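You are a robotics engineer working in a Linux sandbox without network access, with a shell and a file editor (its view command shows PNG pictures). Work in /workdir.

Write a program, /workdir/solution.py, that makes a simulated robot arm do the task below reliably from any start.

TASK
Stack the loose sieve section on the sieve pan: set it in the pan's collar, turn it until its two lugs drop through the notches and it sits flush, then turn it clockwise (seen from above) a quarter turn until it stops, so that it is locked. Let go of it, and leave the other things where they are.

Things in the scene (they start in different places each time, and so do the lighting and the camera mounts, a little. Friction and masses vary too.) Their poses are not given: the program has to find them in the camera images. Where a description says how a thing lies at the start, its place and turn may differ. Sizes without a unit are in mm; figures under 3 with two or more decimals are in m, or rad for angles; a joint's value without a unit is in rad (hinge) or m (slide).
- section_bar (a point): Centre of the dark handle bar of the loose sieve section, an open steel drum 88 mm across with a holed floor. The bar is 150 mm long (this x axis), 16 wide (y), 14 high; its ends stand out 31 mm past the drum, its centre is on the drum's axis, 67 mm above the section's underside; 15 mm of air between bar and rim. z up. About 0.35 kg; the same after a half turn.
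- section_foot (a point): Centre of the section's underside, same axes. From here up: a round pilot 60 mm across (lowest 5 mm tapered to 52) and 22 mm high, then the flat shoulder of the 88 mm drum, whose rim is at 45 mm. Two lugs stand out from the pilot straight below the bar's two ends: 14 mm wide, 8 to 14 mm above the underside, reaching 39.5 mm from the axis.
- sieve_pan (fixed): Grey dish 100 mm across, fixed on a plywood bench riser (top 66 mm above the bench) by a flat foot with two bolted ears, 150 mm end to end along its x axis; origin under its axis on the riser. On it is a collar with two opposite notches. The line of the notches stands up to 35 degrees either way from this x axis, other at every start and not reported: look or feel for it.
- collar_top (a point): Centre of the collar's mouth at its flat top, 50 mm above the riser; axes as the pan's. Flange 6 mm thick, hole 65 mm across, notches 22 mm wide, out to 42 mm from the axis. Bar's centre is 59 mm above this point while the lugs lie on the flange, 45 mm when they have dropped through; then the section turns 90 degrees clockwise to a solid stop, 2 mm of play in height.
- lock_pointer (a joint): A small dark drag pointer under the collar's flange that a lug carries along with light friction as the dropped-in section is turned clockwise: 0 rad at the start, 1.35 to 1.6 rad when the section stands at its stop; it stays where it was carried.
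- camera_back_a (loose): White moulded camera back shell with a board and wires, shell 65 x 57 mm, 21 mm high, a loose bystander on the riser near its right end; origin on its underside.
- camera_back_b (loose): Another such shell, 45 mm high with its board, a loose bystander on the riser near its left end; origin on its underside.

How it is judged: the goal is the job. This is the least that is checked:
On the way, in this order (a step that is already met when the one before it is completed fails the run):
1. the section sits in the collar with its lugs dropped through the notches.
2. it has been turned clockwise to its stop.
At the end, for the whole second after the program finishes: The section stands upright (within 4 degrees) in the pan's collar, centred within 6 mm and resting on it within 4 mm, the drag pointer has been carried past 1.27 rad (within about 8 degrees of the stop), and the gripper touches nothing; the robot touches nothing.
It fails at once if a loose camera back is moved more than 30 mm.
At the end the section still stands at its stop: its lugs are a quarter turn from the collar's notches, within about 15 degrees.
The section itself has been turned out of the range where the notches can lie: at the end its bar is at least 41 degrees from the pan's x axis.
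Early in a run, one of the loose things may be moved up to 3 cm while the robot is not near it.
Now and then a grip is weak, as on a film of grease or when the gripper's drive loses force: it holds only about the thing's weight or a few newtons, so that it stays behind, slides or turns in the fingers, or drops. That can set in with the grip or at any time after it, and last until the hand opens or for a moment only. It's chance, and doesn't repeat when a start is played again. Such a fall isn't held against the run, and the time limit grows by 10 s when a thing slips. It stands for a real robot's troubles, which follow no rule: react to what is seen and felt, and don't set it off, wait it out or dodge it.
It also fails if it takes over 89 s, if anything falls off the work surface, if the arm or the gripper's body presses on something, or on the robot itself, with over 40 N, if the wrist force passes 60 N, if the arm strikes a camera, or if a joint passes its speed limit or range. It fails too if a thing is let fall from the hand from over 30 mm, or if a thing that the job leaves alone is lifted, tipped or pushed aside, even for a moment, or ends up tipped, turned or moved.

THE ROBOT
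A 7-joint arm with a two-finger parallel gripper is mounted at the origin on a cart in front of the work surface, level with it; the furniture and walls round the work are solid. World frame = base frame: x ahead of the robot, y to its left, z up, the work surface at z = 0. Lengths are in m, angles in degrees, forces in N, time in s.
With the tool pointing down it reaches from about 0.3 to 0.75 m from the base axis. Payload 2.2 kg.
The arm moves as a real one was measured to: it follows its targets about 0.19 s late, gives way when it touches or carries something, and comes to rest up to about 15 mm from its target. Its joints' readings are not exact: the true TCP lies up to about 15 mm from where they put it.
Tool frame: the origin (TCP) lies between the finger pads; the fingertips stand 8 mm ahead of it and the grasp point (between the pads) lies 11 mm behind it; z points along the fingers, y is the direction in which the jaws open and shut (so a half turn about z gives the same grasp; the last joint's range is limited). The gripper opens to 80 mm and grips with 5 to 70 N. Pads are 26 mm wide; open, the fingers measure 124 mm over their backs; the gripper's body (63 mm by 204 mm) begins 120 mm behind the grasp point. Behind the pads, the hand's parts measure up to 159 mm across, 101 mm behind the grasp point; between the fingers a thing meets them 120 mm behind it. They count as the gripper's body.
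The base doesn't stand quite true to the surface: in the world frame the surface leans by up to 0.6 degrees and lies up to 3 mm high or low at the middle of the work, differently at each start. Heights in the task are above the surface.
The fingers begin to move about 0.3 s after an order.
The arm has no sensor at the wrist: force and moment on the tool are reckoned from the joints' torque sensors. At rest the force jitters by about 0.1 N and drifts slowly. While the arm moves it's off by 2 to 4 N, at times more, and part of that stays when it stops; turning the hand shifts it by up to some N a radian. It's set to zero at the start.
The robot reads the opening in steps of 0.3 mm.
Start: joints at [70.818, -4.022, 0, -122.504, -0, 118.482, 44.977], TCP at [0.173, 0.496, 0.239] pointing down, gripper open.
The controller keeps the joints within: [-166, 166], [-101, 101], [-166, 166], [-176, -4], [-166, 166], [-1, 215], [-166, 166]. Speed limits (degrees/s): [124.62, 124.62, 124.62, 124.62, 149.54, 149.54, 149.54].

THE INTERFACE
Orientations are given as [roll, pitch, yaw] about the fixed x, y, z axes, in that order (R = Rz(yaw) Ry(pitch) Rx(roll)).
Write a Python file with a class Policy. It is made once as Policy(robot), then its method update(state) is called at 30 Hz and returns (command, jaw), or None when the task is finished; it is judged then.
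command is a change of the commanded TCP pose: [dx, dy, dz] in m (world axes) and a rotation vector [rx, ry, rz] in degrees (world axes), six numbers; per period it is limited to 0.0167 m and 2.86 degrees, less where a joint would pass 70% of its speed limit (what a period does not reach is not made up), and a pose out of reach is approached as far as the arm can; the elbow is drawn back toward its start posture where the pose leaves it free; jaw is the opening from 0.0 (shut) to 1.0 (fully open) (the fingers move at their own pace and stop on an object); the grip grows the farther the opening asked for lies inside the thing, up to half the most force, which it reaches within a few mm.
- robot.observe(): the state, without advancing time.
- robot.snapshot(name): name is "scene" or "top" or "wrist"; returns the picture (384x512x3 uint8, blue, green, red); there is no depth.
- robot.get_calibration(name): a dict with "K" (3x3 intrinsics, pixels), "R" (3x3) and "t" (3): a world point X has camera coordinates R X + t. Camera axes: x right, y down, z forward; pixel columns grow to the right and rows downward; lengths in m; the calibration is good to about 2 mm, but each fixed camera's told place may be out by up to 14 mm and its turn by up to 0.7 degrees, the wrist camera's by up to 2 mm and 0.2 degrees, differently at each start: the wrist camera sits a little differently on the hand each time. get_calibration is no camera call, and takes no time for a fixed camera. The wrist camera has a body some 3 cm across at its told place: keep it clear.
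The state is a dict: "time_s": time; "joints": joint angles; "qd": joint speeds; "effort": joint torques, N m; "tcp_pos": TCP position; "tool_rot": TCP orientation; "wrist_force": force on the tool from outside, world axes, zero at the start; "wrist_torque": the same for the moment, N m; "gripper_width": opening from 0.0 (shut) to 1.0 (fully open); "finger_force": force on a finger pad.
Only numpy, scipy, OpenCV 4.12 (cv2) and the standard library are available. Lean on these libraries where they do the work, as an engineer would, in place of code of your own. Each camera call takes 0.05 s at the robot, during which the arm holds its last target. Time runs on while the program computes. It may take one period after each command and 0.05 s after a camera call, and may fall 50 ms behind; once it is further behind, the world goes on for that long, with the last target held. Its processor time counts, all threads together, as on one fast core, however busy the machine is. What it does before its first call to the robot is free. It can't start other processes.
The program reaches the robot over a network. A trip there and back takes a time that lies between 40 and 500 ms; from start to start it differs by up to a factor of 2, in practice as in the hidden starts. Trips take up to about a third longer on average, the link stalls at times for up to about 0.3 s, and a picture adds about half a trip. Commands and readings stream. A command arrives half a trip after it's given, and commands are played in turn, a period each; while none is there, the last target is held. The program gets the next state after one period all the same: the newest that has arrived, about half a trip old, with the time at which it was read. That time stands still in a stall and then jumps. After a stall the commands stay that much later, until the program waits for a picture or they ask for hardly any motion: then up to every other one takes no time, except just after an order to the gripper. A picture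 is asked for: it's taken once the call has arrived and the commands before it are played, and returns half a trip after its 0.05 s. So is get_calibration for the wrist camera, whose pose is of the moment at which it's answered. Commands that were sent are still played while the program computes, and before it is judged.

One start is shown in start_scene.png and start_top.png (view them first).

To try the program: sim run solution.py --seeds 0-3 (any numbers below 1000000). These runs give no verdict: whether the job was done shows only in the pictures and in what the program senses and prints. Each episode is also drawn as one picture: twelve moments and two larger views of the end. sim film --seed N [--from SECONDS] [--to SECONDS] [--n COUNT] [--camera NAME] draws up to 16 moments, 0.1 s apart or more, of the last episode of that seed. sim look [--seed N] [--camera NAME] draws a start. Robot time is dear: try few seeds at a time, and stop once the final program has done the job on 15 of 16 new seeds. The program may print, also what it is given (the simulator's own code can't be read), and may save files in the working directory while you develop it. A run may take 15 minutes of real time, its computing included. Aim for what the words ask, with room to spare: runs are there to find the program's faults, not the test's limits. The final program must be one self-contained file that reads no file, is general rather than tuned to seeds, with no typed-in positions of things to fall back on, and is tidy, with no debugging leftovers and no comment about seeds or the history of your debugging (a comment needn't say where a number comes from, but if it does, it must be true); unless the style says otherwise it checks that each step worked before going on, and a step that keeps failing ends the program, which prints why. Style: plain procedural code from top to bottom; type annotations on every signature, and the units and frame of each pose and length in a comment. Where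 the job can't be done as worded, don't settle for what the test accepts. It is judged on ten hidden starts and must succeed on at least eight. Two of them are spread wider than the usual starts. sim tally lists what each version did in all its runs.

View /workdir/start_scene.png

View /workdir/start_top.png

```bash
cd /workdir; ls -la; sim --help; sim run --help; sim film --help; sim look --help; nproc; python3 -V
```

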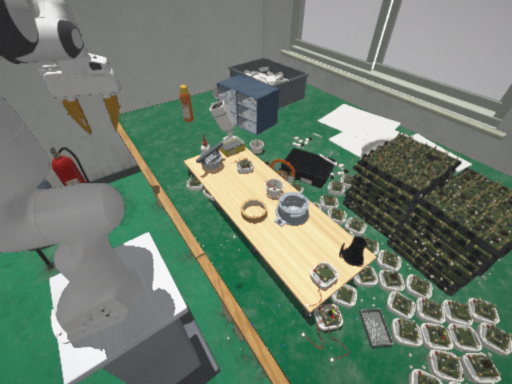

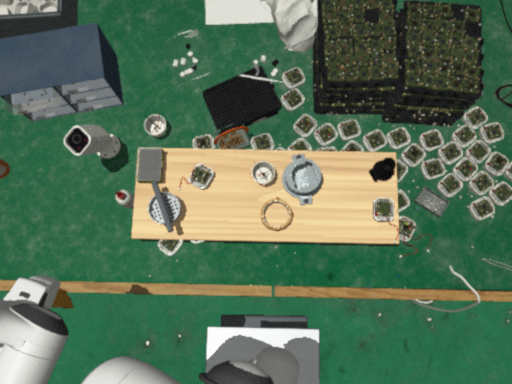

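```text
total 672
drwxr-xr-x  3 agent agent   4096 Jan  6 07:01 .
drwxr-xr-x 23 root  root    4096 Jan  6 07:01 ..
drwxr-xr-x  2 agent agent   4096 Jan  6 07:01 pics
-rw-r--r--  1 agent agent 336764 Jan  1  1970 start_scene.png
-rw-r--r--  1 agent agent 332906 Jan  1  1970 start_top.png
usage: sim [-h] {run,look,film,tally} ...

positional arguments:
  {run,look,film,tally}

options:
  -h, --help            show this help message and exit
usage: sim run [-h] [--seeds SEEDS] [--film] program

positional arguments:
  program

options:
  -h, --help     show this help message and exit
  --seeds SEEDS
  --film
usage: sim film [-h] [--seed SEED] [--from START] [--to STOP] [--n N]
                [--camera CAMERA]

options:
  -h, --help       show this help message and exit
  --seed SEED
  --from START
  --to STOP
  --n N
  --camera CAMERA
usage: sim look [-h] [--seed SEED] [--camera CAMERA]

options:
  -h, --help       show this help message and exit
  --seed SEED
  --camera CAMERA
4
Python 3.13.15
```

```bash
cd /workdir; python3 -c "
import cv2
a=cv2.imread('start_top.png')[130:260,110:420]; cv2.imwrite('/tmp/a.png',cv2.resize(a,None,fx=5,fy=5,interpolation=cv2.INTER_CUBIC))
a=cv2.imread('start_scene.png')[110:330,160:400]; cv2.imwrite('/tmp/b.png',cv2.resize(a,None,fx=5,fy=5,interpolation=cv2.INTER_CUBIC))
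"; for s in 0 1 2; do sim look --seed $s --camera top; done; sim look --seed 0 --camera wrist; ls pics
```

View /tmp/a.png

View /tmp/b.png

```text
picture: /workdir/pics/look_1.png
picture: /workdir/pics/look_2.png
picture: /workdir/pics/look_3.png
picture: /workdir/pics/look_4.png
look_1.png
look_2.png
look_3.png
look_4.png
```

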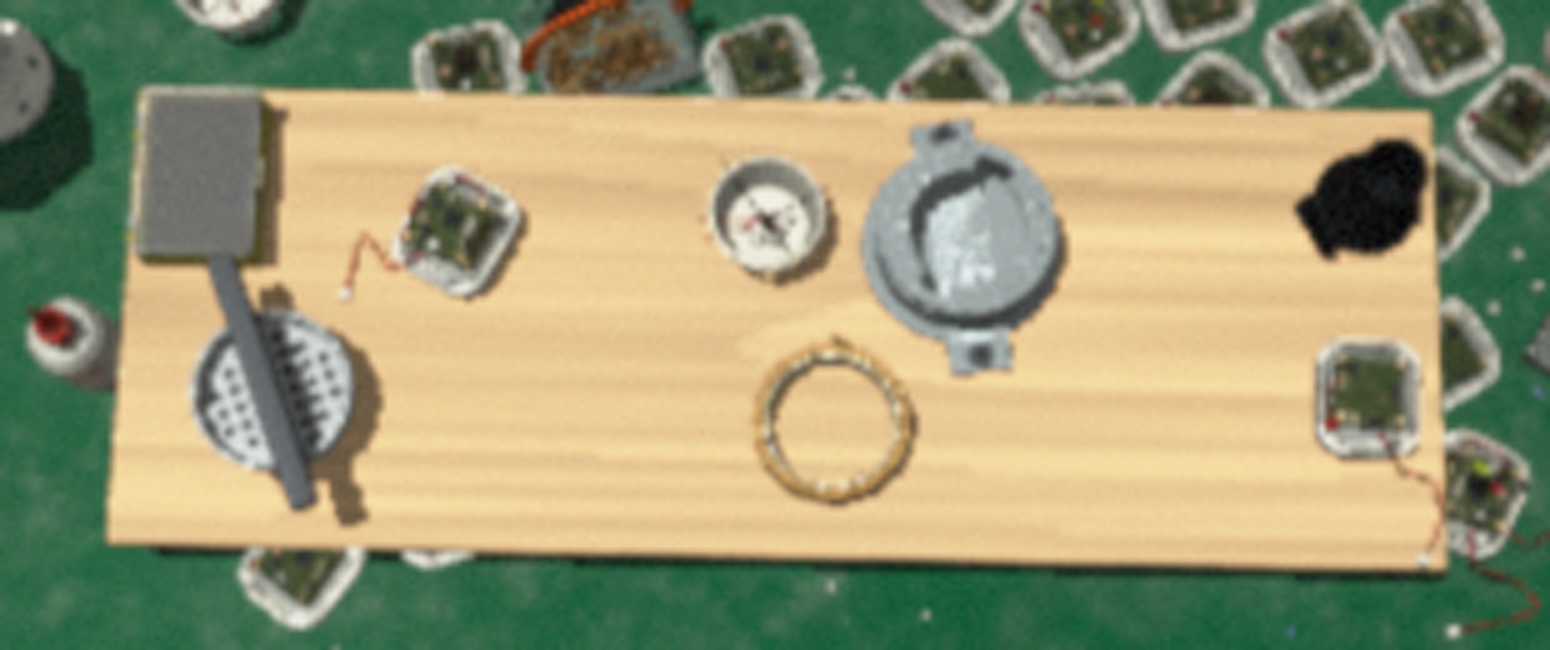

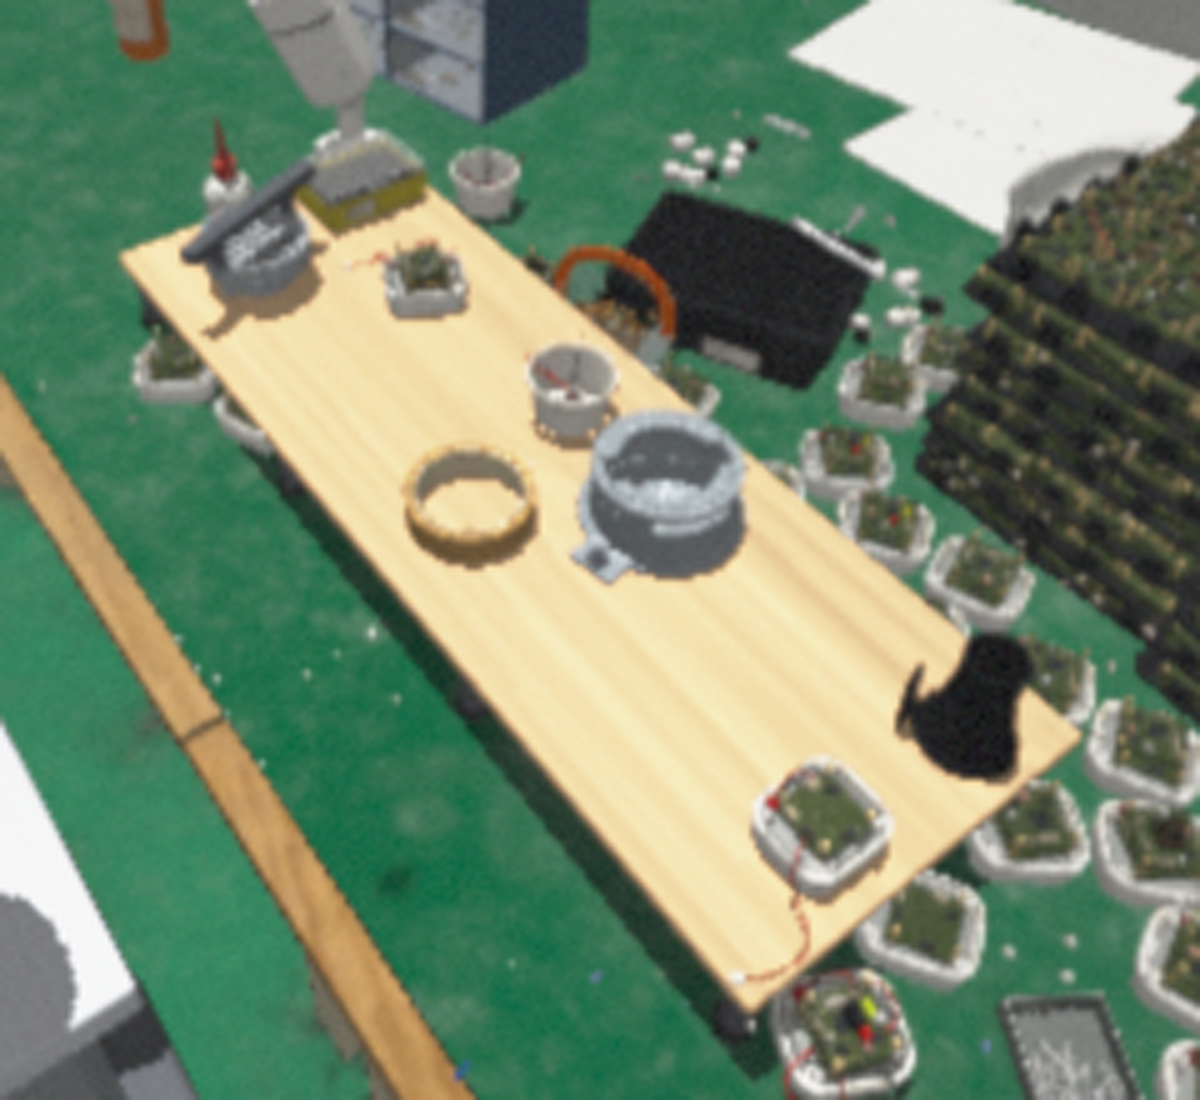

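```bash
cd /workdir; python3 -c "
import cv2,numpy as np
ims=[cv2.imread(f'pics/look_{i}.png') for i in (1,2,3,4)]
print([i.shape for i in ims])
ims=[cv2.resize(i,(768,576)) for i in ims]
cv2.imwrite('/tmp/a.png',np.vstack([np.hstack(ims[:2]),np.hstack(ims[2:])]))
"
```

View /tmp/a.png

```text
[(384, 512, 3), (384, 512, 3), (384, 512, 3), (384, 512, 3)]
```

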